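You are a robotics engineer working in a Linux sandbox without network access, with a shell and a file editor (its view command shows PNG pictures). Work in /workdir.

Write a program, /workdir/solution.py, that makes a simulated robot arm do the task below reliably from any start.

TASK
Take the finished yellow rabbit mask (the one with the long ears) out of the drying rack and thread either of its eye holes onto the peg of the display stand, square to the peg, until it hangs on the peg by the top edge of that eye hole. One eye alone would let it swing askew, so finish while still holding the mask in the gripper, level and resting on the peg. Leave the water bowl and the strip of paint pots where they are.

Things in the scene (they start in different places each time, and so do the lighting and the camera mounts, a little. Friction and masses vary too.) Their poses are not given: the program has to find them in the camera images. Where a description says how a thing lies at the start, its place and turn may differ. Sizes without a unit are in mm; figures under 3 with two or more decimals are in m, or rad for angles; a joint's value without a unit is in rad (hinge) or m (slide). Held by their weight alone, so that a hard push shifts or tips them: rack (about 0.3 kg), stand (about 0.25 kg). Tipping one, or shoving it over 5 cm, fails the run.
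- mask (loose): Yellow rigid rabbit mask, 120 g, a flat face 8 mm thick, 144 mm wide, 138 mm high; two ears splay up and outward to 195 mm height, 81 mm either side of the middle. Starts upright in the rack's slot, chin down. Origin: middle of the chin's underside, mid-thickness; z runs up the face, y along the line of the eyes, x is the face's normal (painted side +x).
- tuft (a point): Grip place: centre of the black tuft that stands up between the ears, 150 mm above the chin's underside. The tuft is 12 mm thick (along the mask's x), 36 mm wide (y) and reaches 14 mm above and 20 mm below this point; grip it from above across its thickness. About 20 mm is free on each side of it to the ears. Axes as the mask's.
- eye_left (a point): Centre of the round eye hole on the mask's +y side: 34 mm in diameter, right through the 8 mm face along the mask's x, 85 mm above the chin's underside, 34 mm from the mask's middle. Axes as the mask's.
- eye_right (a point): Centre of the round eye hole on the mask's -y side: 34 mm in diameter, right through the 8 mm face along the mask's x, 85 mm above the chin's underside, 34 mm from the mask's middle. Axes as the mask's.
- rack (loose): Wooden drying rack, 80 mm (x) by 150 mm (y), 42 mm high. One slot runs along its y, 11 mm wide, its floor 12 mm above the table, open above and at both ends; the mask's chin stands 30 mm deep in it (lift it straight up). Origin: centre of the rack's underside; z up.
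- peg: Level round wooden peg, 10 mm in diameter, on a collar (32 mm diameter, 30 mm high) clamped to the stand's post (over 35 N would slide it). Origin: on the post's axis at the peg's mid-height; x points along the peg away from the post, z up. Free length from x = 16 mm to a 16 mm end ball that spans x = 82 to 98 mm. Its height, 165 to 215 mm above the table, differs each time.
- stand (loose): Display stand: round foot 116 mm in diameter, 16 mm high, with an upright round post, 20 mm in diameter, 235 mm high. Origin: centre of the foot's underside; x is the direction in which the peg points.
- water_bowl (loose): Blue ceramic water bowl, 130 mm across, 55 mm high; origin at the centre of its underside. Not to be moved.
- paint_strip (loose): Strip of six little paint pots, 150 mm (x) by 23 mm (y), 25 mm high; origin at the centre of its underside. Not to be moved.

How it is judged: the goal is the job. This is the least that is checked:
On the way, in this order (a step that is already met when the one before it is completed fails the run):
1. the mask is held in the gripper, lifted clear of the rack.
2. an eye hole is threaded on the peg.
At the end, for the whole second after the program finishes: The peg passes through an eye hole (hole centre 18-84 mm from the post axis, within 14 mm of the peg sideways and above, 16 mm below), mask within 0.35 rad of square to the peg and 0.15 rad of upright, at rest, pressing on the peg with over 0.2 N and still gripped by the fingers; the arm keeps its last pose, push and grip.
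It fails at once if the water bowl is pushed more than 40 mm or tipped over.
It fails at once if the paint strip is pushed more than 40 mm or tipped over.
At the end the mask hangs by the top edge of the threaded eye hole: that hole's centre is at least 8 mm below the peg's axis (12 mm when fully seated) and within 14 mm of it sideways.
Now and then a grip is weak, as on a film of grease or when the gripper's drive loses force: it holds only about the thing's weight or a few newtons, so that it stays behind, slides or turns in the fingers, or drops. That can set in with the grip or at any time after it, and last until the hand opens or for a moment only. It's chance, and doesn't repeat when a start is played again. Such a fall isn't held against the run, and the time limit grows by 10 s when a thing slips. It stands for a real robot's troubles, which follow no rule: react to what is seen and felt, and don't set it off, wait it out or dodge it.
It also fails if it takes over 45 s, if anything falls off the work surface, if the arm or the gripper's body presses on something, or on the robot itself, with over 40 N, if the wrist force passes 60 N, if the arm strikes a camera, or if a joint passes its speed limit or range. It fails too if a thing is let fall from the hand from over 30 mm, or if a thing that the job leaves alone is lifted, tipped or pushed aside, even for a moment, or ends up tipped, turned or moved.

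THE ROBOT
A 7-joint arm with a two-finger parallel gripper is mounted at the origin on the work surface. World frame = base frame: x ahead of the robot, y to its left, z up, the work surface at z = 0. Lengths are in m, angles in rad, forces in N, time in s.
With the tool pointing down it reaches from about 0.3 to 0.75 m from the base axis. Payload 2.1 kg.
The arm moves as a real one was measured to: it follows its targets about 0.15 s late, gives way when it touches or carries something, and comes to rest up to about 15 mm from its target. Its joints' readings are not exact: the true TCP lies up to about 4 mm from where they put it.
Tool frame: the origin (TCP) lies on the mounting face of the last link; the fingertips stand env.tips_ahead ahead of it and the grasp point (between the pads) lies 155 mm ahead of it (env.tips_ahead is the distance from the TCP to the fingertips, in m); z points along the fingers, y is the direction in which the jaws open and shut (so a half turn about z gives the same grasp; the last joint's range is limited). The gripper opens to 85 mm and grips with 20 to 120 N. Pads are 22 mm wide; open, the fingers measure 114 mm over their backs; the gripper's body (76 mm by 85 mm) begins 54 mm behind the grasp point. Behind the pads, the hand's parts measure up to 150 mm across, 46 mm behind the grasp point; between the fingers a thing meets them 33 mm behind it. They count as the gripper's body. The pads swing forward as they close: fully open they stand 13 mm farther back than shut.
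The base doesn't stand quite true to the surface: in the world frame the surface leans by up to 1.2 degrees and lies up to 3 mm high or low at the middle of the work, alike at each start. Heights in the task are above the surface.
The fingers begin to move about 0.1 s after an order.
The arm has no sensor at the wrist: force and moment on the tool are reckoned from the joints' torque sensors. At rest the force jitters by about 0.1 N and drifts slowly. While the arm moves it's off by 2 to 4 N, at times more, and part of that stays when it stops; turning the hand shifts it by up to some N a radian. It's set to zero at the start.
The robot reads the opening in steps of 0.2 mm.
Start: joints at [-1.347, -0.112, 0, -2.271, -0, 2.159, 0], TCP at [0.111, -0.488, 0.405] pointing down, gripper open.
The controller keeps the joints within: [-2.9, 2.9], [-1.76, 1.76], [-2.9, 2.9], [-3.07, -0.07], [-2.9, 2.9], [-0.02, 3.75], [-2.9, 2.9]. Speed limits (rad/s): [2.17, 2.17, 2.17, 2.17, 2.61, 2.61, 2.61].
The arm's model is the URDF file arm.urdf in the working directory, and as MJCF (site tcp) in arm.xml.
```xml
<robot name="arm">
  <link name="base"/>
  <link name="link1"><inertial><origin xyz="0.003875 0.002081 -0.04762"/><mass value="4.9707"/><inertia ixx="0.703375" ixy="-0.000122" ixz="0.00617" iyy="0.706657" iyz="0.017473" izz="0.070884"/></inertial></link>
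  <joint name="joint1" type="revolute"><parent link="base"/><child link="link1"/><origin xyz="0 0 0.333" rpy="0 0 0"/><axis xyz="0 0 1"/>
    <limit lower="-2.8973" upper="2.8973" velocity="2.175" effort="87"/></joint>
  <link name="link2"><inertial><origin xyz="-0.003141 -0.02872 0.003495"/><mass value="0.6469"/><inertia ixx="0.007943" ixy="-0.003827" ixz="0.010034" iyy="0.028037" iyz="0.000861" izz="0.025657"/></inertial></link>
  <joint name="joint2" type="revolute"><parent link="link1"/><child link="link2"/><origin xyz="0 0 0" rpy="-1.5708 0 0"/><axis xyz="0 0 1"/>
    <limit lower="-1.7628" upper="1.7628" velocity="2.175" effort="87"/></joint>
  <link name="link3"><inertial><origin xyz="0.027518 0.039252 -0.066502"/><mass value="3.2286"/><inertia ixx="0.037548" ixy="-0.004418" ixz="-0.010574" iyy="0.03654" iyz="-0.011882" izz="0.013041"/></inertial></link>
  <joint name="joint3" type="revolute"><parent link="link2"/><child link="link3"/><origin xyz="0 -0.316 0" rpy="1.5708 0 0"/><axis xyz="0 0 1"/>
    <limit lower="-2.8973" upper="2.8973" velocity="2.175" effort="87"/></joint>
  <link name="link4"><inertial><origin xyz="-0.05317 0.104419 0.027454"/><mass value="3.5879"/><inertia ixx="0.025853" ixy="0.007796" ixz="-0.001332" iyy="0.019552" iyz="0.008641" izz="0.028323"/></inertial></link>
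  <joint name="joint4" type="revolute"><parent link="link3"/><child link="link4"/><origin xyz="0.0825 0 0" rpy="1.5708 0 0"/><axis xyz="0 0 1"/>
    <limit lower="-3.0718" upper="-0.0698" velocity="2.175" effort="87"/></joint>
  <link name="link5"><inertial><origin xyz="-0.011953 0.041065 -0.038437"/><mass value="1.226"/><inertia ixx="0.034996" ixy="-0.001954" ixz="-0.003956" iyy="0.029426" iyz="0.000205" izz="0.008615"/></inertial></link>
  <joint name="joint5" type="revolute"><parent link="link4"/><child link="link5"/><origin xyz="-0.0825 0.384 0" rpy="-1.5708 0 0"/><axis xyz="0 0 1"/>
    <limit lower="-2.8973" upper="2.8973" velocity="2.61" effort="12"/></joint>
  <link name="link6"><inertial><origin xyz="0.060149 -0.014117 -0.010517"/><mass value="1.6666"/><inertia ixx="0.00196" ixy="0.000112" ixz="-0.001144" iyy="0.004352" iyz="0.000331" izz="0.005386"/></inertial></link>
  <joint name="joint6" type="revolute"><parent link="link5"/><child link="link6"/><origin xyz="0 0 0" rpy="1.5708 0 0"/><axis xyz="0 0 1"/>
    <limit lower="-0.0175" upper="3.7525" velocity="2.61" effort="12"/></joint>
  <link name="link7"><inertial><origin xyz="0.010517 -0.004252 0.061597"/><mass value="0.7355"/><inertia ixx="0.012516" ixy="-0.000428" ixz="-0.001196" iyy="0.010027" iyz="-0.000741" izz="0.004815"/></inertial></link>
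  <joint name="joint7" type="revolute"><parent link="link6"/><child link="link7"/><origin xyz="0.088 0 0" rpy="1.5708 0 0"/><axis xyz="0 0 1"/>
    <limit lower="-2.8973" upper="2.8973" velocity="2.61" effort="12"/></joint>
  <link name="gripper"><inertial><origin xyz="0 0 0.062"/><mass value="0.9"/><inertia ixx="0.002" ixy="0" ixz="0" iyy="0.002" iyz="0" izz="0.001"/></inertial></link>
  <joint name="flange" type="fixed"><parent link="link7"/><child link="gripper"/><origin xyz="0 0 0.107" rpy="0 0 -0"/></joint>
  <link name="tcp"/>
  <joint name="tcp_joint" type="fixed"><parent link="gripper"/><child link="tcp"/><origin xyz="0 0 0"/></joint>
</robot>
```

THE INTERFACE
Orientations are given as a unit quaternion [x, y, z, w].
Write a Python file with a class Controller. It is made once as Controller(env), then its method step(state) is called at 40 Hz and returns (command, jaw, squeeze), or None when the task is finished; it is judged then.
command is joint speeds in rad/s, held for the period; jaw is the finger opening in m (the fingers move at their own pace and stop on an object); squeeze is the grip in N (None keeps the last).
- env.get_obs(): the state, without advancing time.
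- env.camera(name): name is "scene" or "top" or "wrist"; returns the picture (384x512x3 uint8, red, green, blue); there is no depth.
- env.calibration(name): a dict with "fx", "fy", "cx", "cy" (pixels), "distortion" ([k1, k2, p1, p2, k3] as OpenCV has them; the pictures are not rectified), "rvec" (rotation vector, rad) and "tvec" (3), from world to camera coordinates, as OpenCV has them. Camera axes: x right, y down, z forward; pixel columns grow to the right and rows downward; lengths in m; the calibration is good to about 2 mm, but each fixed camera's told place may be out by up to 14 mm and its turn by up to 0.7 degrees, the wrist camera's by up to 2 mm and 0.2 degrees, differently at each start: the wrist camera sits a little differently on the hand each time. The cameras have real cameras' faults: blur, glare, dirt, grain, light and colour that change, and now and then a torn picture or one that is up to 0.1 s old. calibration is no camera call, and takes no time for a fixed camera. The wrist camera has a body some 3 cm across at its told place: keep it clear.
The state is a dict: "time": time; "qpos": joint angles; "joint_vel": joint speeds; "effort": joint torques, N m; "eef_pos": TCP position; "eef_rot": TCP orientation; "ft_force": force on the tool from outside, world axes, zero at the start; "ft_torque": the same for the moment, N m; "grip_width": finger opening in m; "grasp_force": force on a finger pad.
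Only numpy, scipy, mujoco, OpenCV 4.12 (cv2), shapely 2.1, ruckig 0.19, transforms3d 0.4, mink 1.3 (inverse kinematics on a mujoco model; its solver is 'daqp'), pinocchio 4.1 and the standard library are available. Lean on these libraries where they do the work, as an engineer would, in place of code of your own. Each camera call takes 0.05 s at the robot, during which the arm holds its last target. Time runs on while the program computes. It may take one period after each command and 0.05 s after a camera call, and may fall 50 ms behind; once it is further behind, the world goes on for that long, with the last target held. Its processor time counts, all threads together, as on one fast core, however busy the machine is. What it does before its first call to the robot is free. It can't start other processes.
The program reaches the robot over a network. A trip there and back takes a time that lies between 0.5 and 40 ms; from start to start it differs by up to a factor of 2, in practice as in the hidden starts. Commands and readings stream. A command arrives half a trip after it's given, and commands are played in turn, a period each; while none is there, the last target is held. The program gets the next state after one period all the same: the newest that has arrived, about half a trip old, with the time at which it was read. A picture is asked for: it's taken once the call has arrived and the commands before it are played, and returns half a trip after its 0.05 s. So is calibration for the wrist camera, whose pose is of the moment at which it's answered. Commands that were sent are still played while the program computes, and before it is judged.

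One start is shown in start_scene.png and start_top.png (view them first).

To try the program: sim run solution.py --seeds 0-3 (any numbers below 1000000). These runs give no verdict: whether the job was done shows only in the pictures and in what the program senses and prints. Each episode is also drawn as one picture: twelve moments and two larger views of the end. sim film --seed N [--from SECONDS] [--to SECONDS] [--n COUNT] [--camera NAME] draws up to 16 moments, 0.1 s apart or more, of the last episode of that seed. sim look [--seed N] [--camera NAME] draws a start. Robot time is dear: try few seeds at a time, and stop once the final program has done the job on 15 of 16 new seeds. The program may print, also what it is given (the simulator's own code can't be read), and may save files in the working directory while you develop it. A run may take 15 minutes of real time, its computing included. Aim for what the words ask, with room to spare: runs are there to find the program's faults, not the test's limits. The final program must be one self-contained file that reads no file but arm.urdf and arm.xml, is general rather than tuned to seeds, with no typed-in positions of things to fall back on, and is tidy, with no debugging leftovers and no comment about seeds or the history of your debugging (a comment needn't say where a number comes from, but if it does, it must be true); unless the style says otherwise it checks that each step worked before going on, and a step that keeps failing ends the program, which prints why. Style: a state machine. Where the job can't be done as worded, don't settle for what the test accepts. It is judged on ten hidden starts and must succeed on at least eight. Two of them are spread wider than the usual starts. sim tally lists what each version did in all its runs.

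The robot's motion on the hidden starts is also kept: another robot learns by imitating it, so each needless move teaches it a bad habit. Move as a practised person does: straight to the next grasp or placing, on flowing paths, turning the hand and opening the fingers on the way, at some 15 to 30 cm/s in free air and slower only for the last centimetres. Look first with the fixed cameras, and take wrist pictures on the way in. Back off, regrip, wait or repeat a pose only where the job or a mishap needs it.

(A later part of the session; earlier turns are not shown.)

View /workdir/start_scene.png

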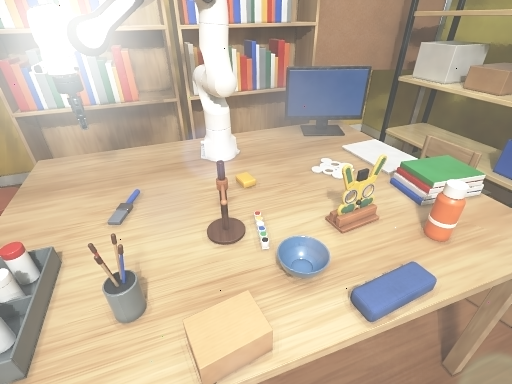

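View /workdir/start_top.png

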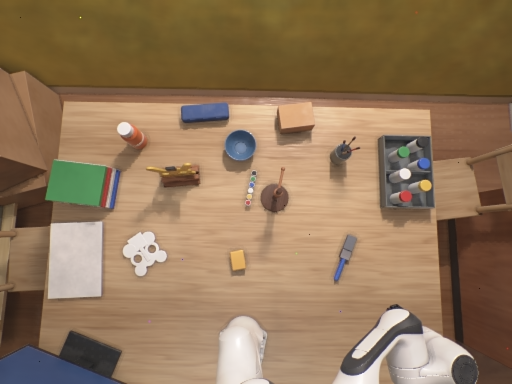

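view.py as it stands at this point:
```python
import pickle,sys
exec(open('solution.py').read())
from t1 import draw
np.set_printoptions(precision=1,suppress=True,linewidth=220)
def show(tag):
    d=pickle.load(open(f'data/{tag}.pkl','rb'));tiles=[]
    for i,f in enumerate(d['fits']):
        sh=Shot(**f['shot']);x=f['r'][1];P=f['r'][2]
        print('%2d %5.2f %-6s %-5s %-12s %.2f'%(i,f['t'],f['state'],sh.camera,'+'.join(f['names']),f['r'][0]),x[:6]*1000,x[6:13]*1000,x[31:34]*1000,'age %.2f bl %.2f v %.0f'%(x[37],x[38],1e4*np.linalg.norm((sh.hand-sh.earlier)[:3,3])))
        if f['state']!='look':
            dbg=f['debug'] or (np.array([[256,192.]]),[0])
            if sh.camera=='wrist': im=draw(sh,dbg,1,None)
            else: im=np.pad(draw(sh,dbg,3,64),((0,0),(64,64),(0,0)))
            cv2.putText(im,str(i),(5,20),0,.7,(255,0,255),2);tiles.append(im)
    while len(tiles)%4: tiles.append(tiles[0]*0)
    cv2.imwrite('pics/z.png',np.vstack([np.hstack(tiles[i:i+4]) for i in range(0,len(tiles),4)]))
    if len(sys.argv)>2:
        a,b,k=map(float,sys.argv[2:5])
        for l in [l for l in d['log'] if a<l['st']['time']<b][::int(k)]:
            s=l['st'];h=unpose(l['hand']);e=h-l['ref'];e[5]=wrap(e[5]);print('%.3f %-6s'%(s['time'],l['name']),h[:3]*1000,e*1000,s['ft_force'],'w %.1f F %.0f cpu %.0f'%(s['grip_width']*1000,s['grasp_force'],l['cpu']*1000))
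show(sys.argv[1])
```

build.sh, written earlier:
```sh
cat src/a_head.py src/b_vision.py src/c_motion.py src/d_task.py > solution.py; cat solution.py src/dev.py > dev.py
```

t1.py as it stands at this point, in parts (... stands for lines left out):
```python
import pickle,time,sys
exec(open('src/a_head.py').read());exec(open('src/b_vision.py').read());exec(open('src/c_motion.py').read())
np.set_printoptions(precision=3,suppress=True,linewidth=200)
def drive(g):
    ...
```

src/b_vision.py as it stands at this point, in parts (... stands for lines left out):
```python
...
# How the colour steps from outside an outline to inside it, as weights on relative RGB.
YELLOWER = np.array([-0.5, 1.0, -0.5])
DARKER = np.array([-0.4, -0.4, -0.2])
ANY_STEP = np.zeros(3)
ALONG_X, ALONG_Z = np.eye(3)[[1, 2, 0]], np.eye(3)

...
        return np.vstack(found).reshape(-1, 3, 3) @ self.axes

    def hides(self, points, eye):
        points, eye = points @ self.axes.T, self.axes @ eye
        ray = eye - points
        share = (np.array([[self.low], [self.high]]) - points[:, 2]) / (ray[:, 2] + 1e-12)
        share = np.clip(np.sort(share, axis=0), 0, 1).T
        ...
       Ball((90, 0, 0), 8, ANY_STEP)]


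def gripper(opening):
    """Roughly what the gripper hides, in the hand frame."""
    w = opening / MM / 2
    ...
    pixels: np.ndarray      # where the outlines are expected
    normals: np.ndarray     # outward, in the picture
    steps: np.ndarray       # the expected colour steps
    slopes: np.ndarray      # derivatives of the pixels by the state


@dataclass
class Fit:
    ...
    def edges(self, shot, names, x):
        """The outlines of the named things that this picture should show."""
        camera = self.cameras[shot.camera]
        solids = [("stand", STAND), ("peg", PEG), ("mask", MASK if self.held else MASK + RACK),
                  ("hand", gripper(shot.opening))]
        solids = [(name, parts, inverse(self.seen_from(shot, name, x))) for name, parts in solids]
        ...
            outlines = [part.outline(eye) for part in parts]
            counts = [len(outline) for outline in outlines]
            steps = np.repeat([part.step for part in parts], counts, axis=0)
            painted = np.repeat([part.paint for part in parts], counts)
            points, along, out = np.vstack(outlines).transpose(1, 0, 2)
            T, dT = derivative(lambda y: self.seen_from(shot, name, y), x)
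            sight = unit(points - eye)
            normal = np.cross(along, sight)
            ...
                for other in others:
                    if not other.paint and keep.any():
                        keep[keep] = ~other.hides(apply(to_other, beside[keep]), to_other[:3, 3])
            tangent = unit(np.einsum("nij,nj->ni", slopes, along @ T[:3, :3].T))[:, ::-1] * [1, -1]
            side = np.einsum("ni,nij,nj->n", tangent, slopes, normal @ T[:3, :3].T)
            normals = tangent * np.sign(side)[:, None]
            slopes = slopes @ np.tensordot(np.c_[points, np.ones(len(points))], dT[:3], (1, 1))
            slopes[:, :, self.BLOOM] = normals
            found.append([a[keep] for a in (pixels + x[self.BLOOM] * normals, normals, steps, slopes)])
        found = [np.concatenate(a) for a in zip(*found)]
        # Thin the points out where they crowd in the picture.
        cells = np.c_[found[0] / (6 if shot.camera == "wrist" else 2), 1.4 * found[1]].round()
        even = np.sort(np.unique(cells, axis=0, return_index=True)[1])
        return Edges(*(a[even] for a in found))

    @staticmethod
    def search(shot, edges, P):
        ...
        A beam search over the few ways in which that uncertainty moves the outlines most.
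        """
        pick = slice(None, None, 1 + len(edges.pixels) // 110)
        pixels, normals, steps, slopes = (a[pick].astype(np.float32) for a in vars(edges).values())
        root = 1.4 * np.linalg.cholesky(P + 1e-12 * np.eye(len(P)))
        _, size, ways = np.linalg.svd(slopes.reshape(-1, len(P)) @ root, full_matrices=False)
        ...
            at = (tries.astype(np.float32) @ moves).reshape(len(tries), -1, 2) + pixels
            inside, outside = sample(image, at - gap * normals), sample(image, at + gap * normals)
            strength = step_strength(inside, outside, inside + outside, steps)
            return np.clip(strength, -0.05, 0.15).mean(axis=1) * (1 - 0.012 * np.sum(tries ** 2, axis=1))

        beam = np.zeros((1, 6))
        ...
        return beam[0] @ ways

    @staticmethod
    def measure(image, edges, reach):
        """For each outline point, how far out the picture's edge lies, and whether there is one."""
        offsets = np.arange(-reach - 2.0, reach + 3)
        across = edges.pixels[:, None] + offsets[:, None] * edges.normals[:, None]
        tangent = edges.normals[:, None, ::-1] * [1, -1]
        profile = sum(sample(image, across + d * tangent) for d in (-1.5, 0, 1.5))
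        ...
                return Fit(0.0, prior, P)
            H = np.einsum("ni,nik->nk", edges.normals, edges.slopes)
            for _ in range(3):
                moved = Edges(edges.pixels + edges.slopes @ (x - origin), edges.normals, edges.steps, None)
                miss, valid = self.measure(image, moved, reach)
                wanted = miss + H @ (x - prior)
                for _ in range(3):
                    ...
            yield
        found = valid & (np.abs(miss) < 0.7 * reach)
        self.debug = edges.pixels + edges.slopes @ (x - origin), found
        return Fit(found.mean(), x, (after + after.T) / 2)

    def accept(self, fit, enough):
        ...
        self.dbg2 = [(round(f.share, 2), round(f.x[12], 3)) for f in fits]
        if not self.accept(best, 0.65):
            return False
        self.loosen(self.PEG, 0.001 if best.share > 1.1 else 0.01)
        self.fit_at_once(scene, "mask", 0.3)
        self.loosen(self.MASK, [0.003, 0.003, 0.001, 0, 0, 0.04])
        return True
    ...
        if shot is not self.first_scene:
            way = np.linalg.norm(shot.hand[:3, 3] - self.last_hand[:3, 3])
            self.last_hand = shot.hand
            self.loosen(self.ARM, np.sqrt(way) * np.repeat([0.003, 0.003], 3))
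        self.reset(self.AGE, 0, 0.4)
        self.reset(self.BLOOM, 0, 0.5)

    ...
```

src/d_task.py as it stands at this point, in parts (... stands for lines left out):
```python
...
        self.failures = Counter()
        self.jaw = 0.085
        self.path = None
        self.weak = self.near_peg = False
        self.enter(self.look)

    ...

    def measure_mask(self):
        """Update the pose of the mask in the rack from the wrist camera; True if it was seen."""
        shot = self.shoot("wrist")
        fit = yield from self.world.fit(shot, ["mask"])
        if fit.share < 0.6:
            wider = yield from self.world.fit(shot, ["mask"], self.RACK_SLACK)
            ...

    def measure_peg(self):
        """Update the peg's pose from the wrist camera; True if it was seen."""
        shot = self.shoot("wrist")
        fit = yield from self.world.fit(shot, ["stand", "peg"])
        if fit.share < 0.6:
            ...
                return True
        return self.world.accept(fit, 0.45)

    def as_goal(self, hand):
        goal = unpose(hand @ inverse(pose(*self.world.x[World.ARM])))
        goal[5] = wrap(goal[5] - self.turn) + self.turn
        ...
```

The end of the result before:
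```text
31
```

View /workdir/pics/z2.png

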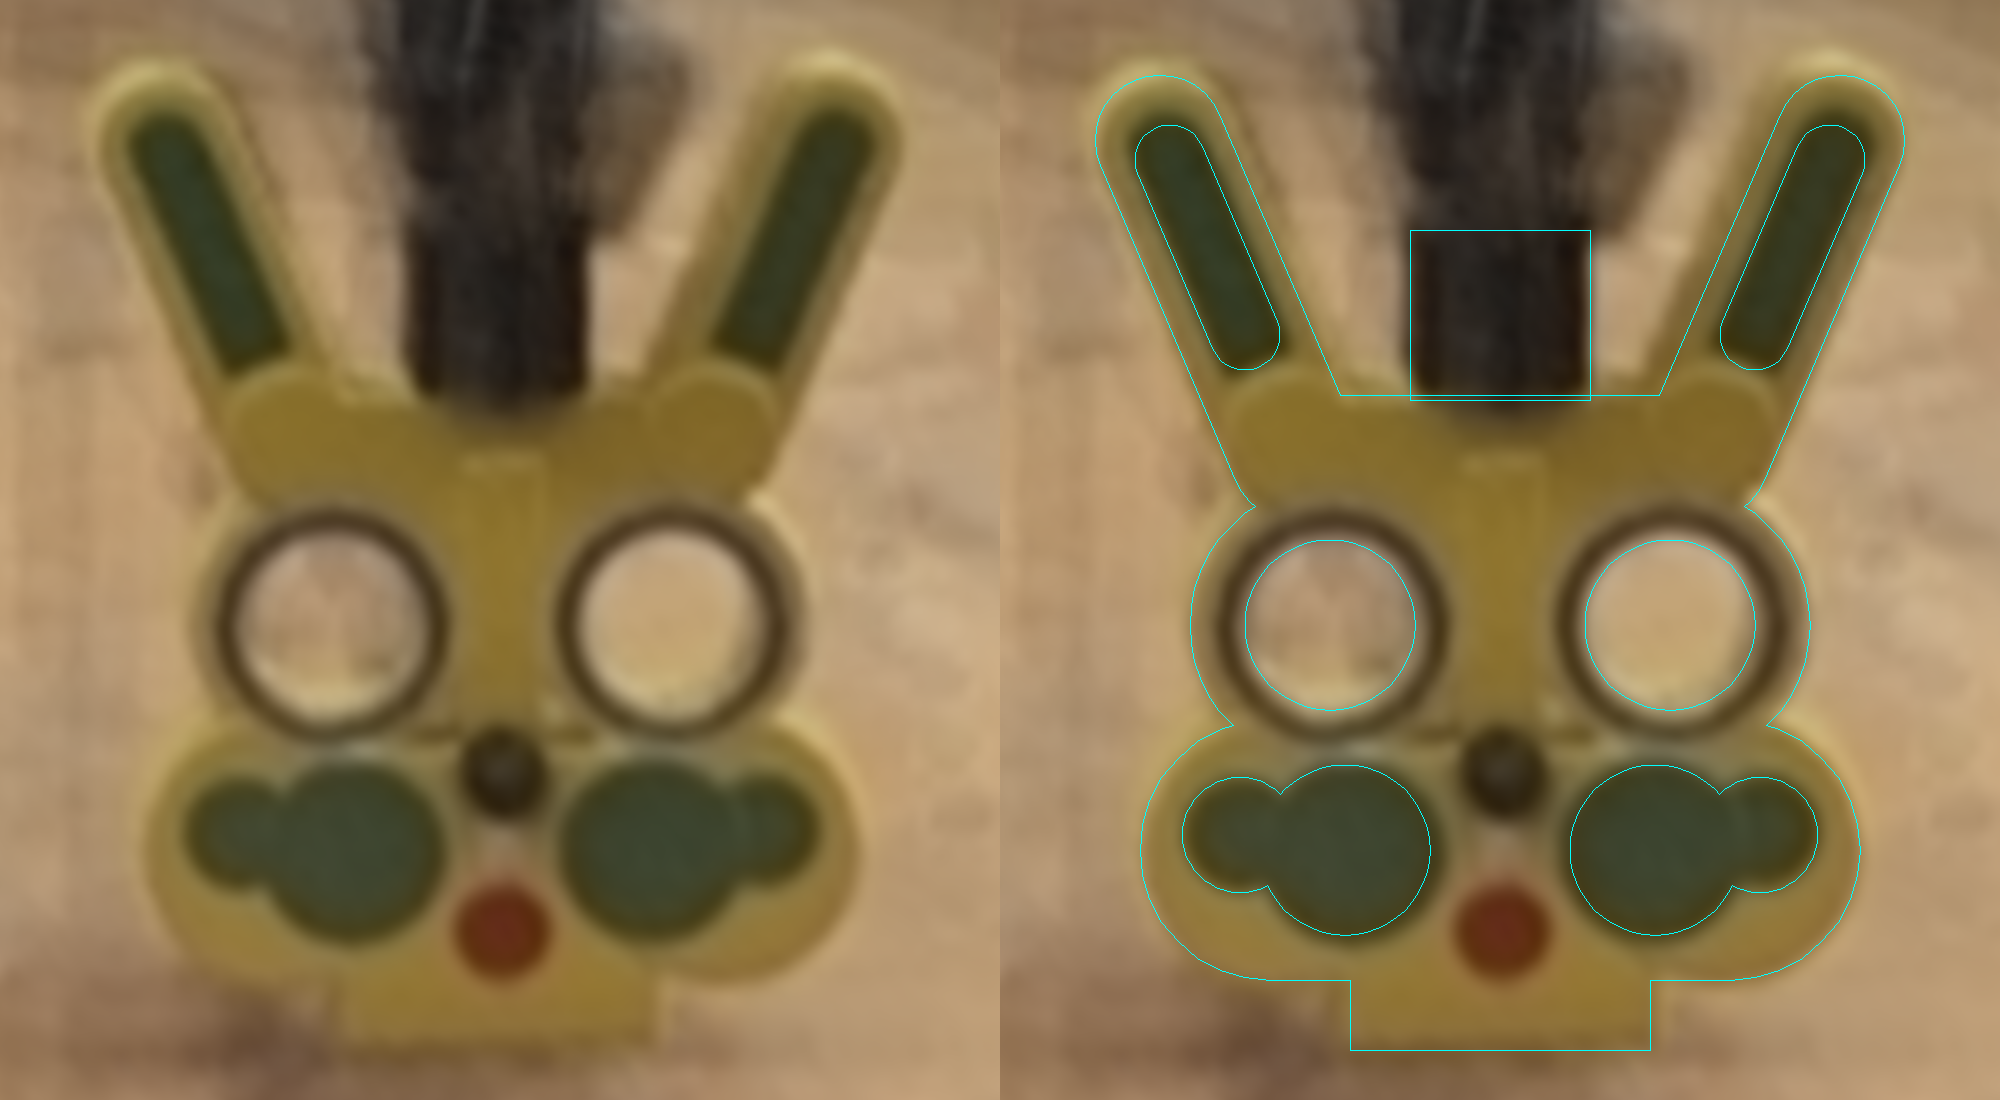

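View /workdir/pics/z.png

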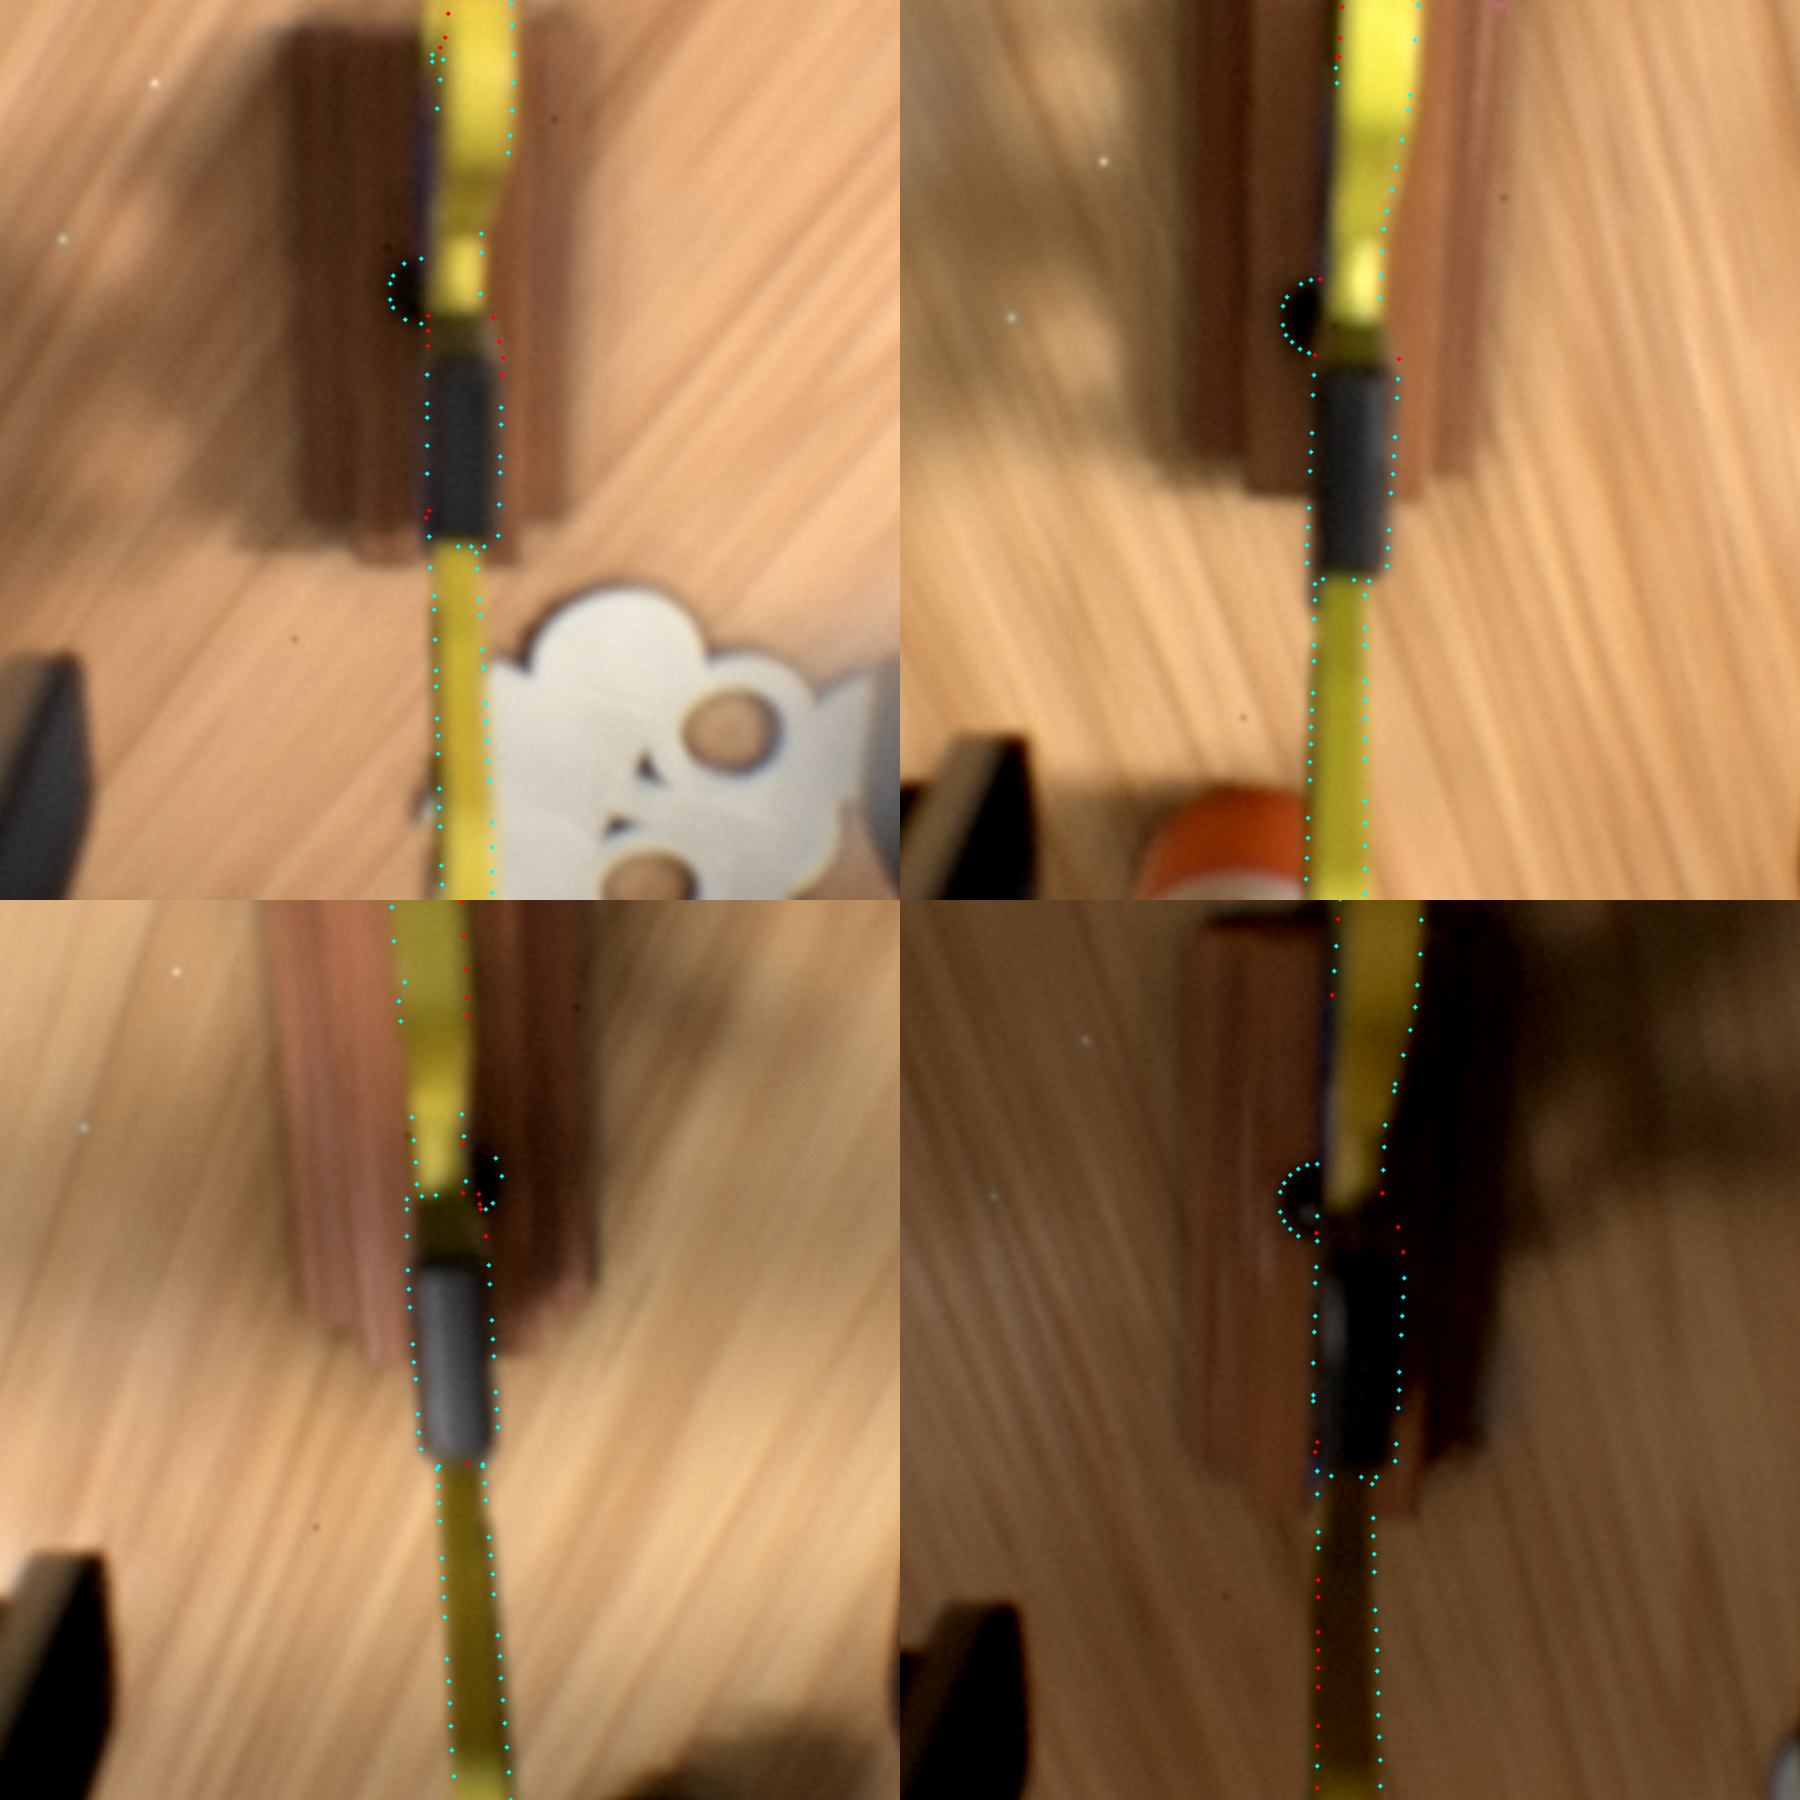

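```bash
cd /workdir; export OMP_NUM_THREADS=1; python - <<'E'
s=open('src/b_vision.py').read()
def rep(a,b):
    global s
    assert a in s,a
    s=s.replace(a,b)
a=s.index("FACE = ");b=s.index("def gripper")
s=s[:a]+'''FACE = mirrored(bar((0, -110), (46, -110), 26), shapely.box(0, -150, 31, -110), disc(34, -65, 27.5),
                shapely.box(0, -90, 34, -40), bar((0, -32), (40, -32), 13), bar((41, -31), (68, 32), 13))
GREEN = mirrored(disc(30, -110, 18), disc(53, -107, 11), bar((47, -17), (67, 31), 7) - disc(40, -28, 15))
TUFT, NOSE, MOUTH = shapely.box(-18, -20, 18, 14), disc(0, -93, 8), disc(0, -126.5, 9.5)
EYE_RINGS = mirrored(disc(34, -65, 24))
HELD_MASK = [Prism(FACE, ALONG_X, -4, 4, YELLOWER), Ball((6, 0, -93), 8, DARKER),
             Prism(GREEN | MOUTH | EYE_RINGS, ALONG_X, 4, 4.5, DARKER, 6, paint=True),
             Prism(mirrored(disc(34, -65, 18.5)), ALONG_X, 4, 4.5, -DARKER, 6, paint=True)]
RACKED_MASK = HELD_MASK + [Prism(TUFT, ALONG_X, -6, 6, DARKER),
                           Prism(shapely.box(-24, -100, 24, 100), ALONG_Z, -165, RACK_TOP / MM - 160)]
STAND = [Prism(disc(0, 0, 58), ALONG_Z, 0, 16, DARKER, 6), Prism(disc(0, 0, 10), ALONG_Z, 16, 235, BROWNER, 2)]
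PEG = [Prism(disc(0, 0, 16), ALONG_Z, -15, 15, BROWNER, 3), Prism(disc(0, 0, 5), ALONG_X, 16, 84, BROWNER),
       Ball((90, 0, 0), 8, BROWNER)]


'''+s[b:]
rep("ANY_STEP = np.zeros(3)","BROWNER = np.array([0.0, -0.5, -0.5])\nANY_STEP = np.zeros(3)")
rep("MASK if self.held else MASK + RACK","HELD_MASK if self.held else RACKED_MASK")
rep("points, eye = points @ self.axes.T, self.axes @ eye\n        ray","points, eye = points @ self.axes.T, eye @ self.axes.T\n        ray")
rep('''            painted = np.repeat([part.paint for part in parts], counts)
''','''            painted = np.repeat([part.paint for part in parts], counts)
            owner = np.repeat([id(part) for part in parts], counts)
''')
rep('''            tangent = unit(np.einsum''','''            if name != "mask":      # seen against the stand itself, an edge may go either way
                behind = apply(solids[0][2], beside)
                far = 3 * behind - 2 * solids[0][2][:3, 3]
                steps[np.any([part.hides(behind, far) for part in STAND], axis=0)] = ANY_STEP
            tangent = unit(np.einsum''')
rep("normals, steps, slopes)])","normals, steps, slopes, owner)])")
rep('''        return Edges(*(a[even] for a in found))
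''','''        *found, owner = (a[even] for a in found)
        _, owner, counts = np.unique(owner, return_inverse=True, return_counts=True)
        weights = (counts[owner] + 8.0) ** -0.7
        return Edges(*found, weights / weights.sum())
''')
rep("    slopes: np.ndarray      # derivatives of the pixels by the state\n","    slopes: np.ndarray      # derivatives of the pixels by the state\n    weights: np.ndarray     # so that small parts, like the peg's ball, have their say\n")
rep("pixels, normals, steps, slopes = (a[pick]","pixels, normals, steps, slopes, weights = (a[pick]")
rep("np.clip(strength, -0.05, 0.15).mean(axis=1) *","np.clip(strength, -0.05, 0.12) @ weights *")
rep('''                moved = Edges(edges.pixels + edges.slopes @ (x - origin), edges.normals, edges.steps, None)
                miss, valid = self.measure(image, moved, reach)''','''                miss, valid = self.measure(image, edges.pixels + edges.slopes @ (x - origin), edges, reach)''')
rep("def measure(image, edges, reach)","def measure(image, pixels, edges, reach)")
rep("across = edges.pixels[:, None] +","across = pixels[:, None] +")
rep("Fit(found.mean(),","Fit(found @ edges.weights,")
rep("self.AGE, 0, 0.4","self.AGE, 0.05, 0.3")
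rep("        self.loosen(self.PEG, 0.001 if best.share > 1.1 else 0.01)\n","        self.loosen(slice(11, 13), [0.04, 0.004 if best.share > 1.1 else 0.012])\n")
rep("np.repeat([0.003, 0.003], 3)","np.full(6, 0.002)")
open('src/b_vision.py','w').write(s)
s=open('src/d_task.py').read()
a=s.index("        shot = self.shoot(\"wrist\")\n        fit = yield from self.world.fit(shot, [\"stand\"");b=s.index("    def as_goal")
s=s[:a]+'''        world, shot = self.world, self.shoot("wrist")
        fit = yield from world.fit(shot, ["stand", "peg"])
        if fit.share < 0.68:
            wider = yield from world.fit(shot, ["stand", "peg"], stand_slack=True)
            if wider.share > fit.share + 0.1:
                fit, self.height_known = wider, False
        if not world.accept(fit, 0.56):
            return False
        if not (self.height_known or self.near_peg):
            # With the right peg now picked out, the first side view gives its height best.
            self.height_known = world.accept((yield from world.fit(world.first_scene, ["peg"])), 0.6)
        return True

'''+s[b:]
rep("self.weak = self.near_peg = False","self.weak = self.near_peg = self.height_known = False")
open('src/d_task.py','w').write(s)
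E
sh build.sh; unset Q; python replay.py; python t1.py | awk 'NR%2'; python view.py xr12 | tail -12
```

View /workdir/pics/z.png

```text
r0   [0.4 4.8] [0.3 3.4] [-0.   3.4] [0.  3.1] [0.  2.8] hand[-0.2 -1.8 -0.1] w81 w77 s62 s66 w64 w66 s91 s82 s80 w74 w76 s84 
r2   [-3.3  0.5] [-1.2  0.8] [-1.1  1. ] [-0.3  1.3] [0.  1.5] hand[-0.1  1.8  1.5] w81 w74 s84 s85 w68 s82 s90 s89 w66 w76 w66 w65 
r8   [0.3 7.6] [3.1 4.2] [3.2 4.6] [3.2 4.5] hand[-1.4  6.5  4.2] w87 w79 s74 s71 w61 w59 s90 s84 w71 w70 s81 s81 9.3 s, align: the mask has slipped 4 mm and turned 0.00 rad in the fingers.|
r10  [-0.6  6. ] [-0.1  3.8] [-0.5  4.1] [-0.4  3.8] [0.  3.6] hand[-0.2  3.4  1.2] w73 w78 s86 s86 w83 s63 s90 s91 w85 w84 s83 s83 
r12  [-5.1  2.8] [-5.3  3.2] [-3.9  2.4] [-4.3  2.6] [-4.6  2.5] hand[-0.   1.4  0.4] w83 w81 s87 s86 w69 s76 s87 s87 w77 w81 s85 s82 
r14  [-4.9 -0.2] [-7.6  0.1] [-7.4 -0.1] [-7.2 -0.3] [-7.7 -0.4] hand[ 7.1 -3.3 13.1] w55 w61 w49 w65 s88 w72 s98 s74 s76 w79 w72 s83 5.1 s, lift: the mask has slipped 5 mm and turned 0.10 rad in the fingers.|
r16  [-2.4  1.6] [-2.4  0.9] [-2.5  1. ] [-2.2  0.9] [-2.2  0.6] hand[ 1.  -1.7 11.7] w76 w85 s86 s86 w78 s78 s84 s83 w78 w80 s81 s81 
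r21  [-2.6  1.9] [-1.7  0.4] [-1.8  0.4] [-1.1  0.2] [-0.8  0.1] hand[ 1.2  2.4 -2.4] w80 w80 s80 s82 w70 s82 s90 s88 w71 w77 s83 s83 
mean [-1.8  2.1] sd [2.9 1.7] max [7.4 4.6]
0 True 0.41 [ 0.517  0.296  0.119  0.497 -0.145  0.159  0.169] [1.3   0.169 1.11  0.17  0.35  0.214]
1 True 0.43 [ 0.476 -0.214  0.007  0.526  0.359 -0.096  0.207] [0.73  0.152 1.13  0.206 1.34  0.207]
2 True 0.42 [ 0.498  0.278 -0.215  0.605 -0.152 -0.365  0.196] [1.01  0.194 1.32  0.197 1.29  0.198]
3 True 0.34 [ 0.503 -0.175 -0.029  0.529  0.211 -0.263  0.195] [1.03  0.19  1.45  0.195 1.28  0.196]
4 True 0.33 [ 0.597  0.23  -0.618  0.539 -0.16  -0.251  0.208] [0.47  0.163 1.13  0.206 1.21  0.208]
5 True 0.34 [ 0.514 -0.266 -0.521  0.583  0.23  -0.372  0.213] [0.37  0.165 0.76  0.203 1.36  0.213]
6 True 0.36 [ 0.442  0.261  0.01   0.503 -0.105 -0.132  0.215] [0.79  0.167 0.78  0.203 1.2   0.216]
7 True 0.38 [ 0.379 -0.233 -0.077  0.512  0.343  0.252  0.187] [0.58  0.181 1.32  0.187 0.5   0.201]
8 True 0.35 [ 0.484  0.299  0.585  0.43  -0.119 -0.096  0.176] [1.29  0.176 1.27  0.177 0.65  0.222]
9 True 0.44 [ 0.436 -0.048  0.097  0.489  0.156  0.319  0.207] [0.86  0.163 1.29  0.206 1.43  0.207]
10 True 0.36 [ 0.642  0.268 -0.334  0.408 -0.258  0.257  0.205] [0.45  0.164 1.01  0.2   1.1   0.205]
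11 True 0.38 [ 0.361  0.301 -0.401  0.425 -0.065 -0.307  0.182] [1.26  0.181 1.28  0.182 0.92  0.186]
12 True 0.35 [ 0.488 -0.279 -0.379  0.394  0.338 -0.277  0.172] [0.98  0.172 0.92  0.18  0.79  0.214]
13 True 0.34 [ 0.403 -0.264 -0.045  0.589  0.245 -0.404  0.19 ] [1.28  0.188 1.34  0.19  1.18  0.191]
14 True 0.39 [ 0.563 -0.265  0.545  0.587  0.131  0.175  0.203] [1.02  0.2   1.42  0.202 1.46  0.203]
15 True 0.42 [ 0.456  0.156 -0.61   0.49  -0.268 -0.121  0.212] [0.71  0.176 0.9   0.204 1.25  0.212]
16 True 0.40 [ 0.597 -0.193  0.429  0.533  0.171  0.296  0.199] [0.8   0.19  1.33  0.199 1.27  0.2  ]
17 True 0.42 [ 0.477  0.196  0.01   0.486 -0.208  0.084  0.217] [0.99  0.17  0.73  0.203 1.33  0.217]
18 True 0.41 [ 0.473 -0.152 -0.586  0.545  0.288  0.045  0.21 ] [0.7   0.182 1.04  0.207 1.21  0.21 ]
19 True 0.52 [ 0.463 -0.067  0.1    0.476  0.178  0.042  0.193] [0.9   0.189 1.29  0.193 1.14  0.195]
20 True 0.38 [ 0.543 -0.339  0.155  0.411  0.208  0.423  0.165] [1.22  0.165 0.74  0.174 0.57  0.218]
21 True 0.35 [ 0.455  0.13  -0.312  0.457 -0.267 -0.337  0.178] [1.12  0.178 1.02  0.179 0.79  0.182]
22 True 0.34 [ 0.462 -0.242 -0.27   0.489  0.213  0.263  0.181] [1.42  0.181 1.42  0.181 0.93  0.185]
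23 True 0.38 [ 0.435  0.224 -0.065  0.492 -0.123 -0.26   0.189] [1.27  0.187 1.37  0.189 1.09  0.19 ]
 9  2.57 descend wrist mask         0.83 [ 486.1 -289.5  160.5   -3.5    5.9 -426.3] [ 392.2  331.    -1.2    1.2   -1.1 -264.4  174.6] [-0.3  1.4  0. ] age -0.03 bl 0.11 v 97
10  2.88 descend wrist mask         0.82 [ 486.2 -289.8  160.2   -5.6    4.9 -425.4] [ 392.5  330.7   -1.4    1.1   -1.2 -264.4  174.6] [-0.7  1.4  0.1] age -0.03 bl 0.04 v 71
11  4.83 lift   scene mask         0.87 [-0.   0.2  1.8  5.8 -0.5 -0.1] [ 392.4  330.4   -1.4    1.1   -1.2 -264.2  174.6] [-0.7  1.5  0.1] age 0.04 bl -0.04 v 167
12  4.83 lift   scene mask         0.87 [-0.  -0.6  1.3 -2.7  0.5  0.5] [ 392.4  329.6   -1.6    0.8   -1.1 -264.1  174.6] [-0.8  1.6  0.2] age 0.03 bl -0.06 v 167
13  7.73 carry  wrist stand+peg    0.69 [-0.1 -0.6  1.4 -1.4  0.4  0.6] [ 393.9  332.1   -1.     6.9    1.9 -315.7  184. ] [-1.6  1.2 -0.3] age 0.20 bl 0.04 v 103
14  7.73 carry  scene peg          0.77 [-0.1 -0.5  1.4 -1.1  0.2  0.8] [ 393.9  332.2   -0.6    7.5    1.  -317.6  182.6] [-1.6  1.1 -0.7] age 0.05 bl 0.04 v 0
15  8.06 align  scene mask         0.87 [-0.  -0.4  0.8 -1.6 -0.3  0.5] [ 394.   332.1   -0.6    7.5    0.9 -317.6  182.6] [-1.6  1.1 -0.7] age 0.05 bl -0.02 v 55
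16  8.06 align  scene mask         0.88 [-0.  -0.5  1.2 -1.  -0.5  0.4] [ 394.   332.1   -0.5    7.6    0.9 -317.5  182.5] [-1.5  1.1 -0.8] age 0.05 bl -0.03 v 55
17  8.39 align  wrist stand+peg    0.77 [ 0.  -0.1  1.3 -0.3 -1.1 -0.1] [ 393.3  334.    -1.1    8.2    2.  -316.2  183. ] [-1.5  0.8 -0.7] age -0.01 bl -0.10 v 25
18  9.53 thread wrist stand+peg    0.82 [ 0.  -0.2  1.4 -0.2 -0.9 -0.2] [ 393.7  333.6   -0.7    8.4    1.2 -314.6  182.6] [-1.2  1.  -0.9] age 0.16 bl 0.11 v 56
19 11.25 verify scene mask         0.85 [ 0.   0.4  1.2  2.6 -1.3 -0.1] [ 393.7  333.6   -0.7    8.4    1.1 -314.6  182.6] [-1.2  1.  -0.8] age 0.05 bl -0.13 v 0
20 11.25 verify scene mask         0.83 [ 0.1 -0.   1.4  0.4 -1.7 -0.3] [ 393.6  333.7   -0.7    8.4    1.2 -314.6  182.6] [-1.1  1.1 -0.8] age 0.05 bl -0.13 v 0
```

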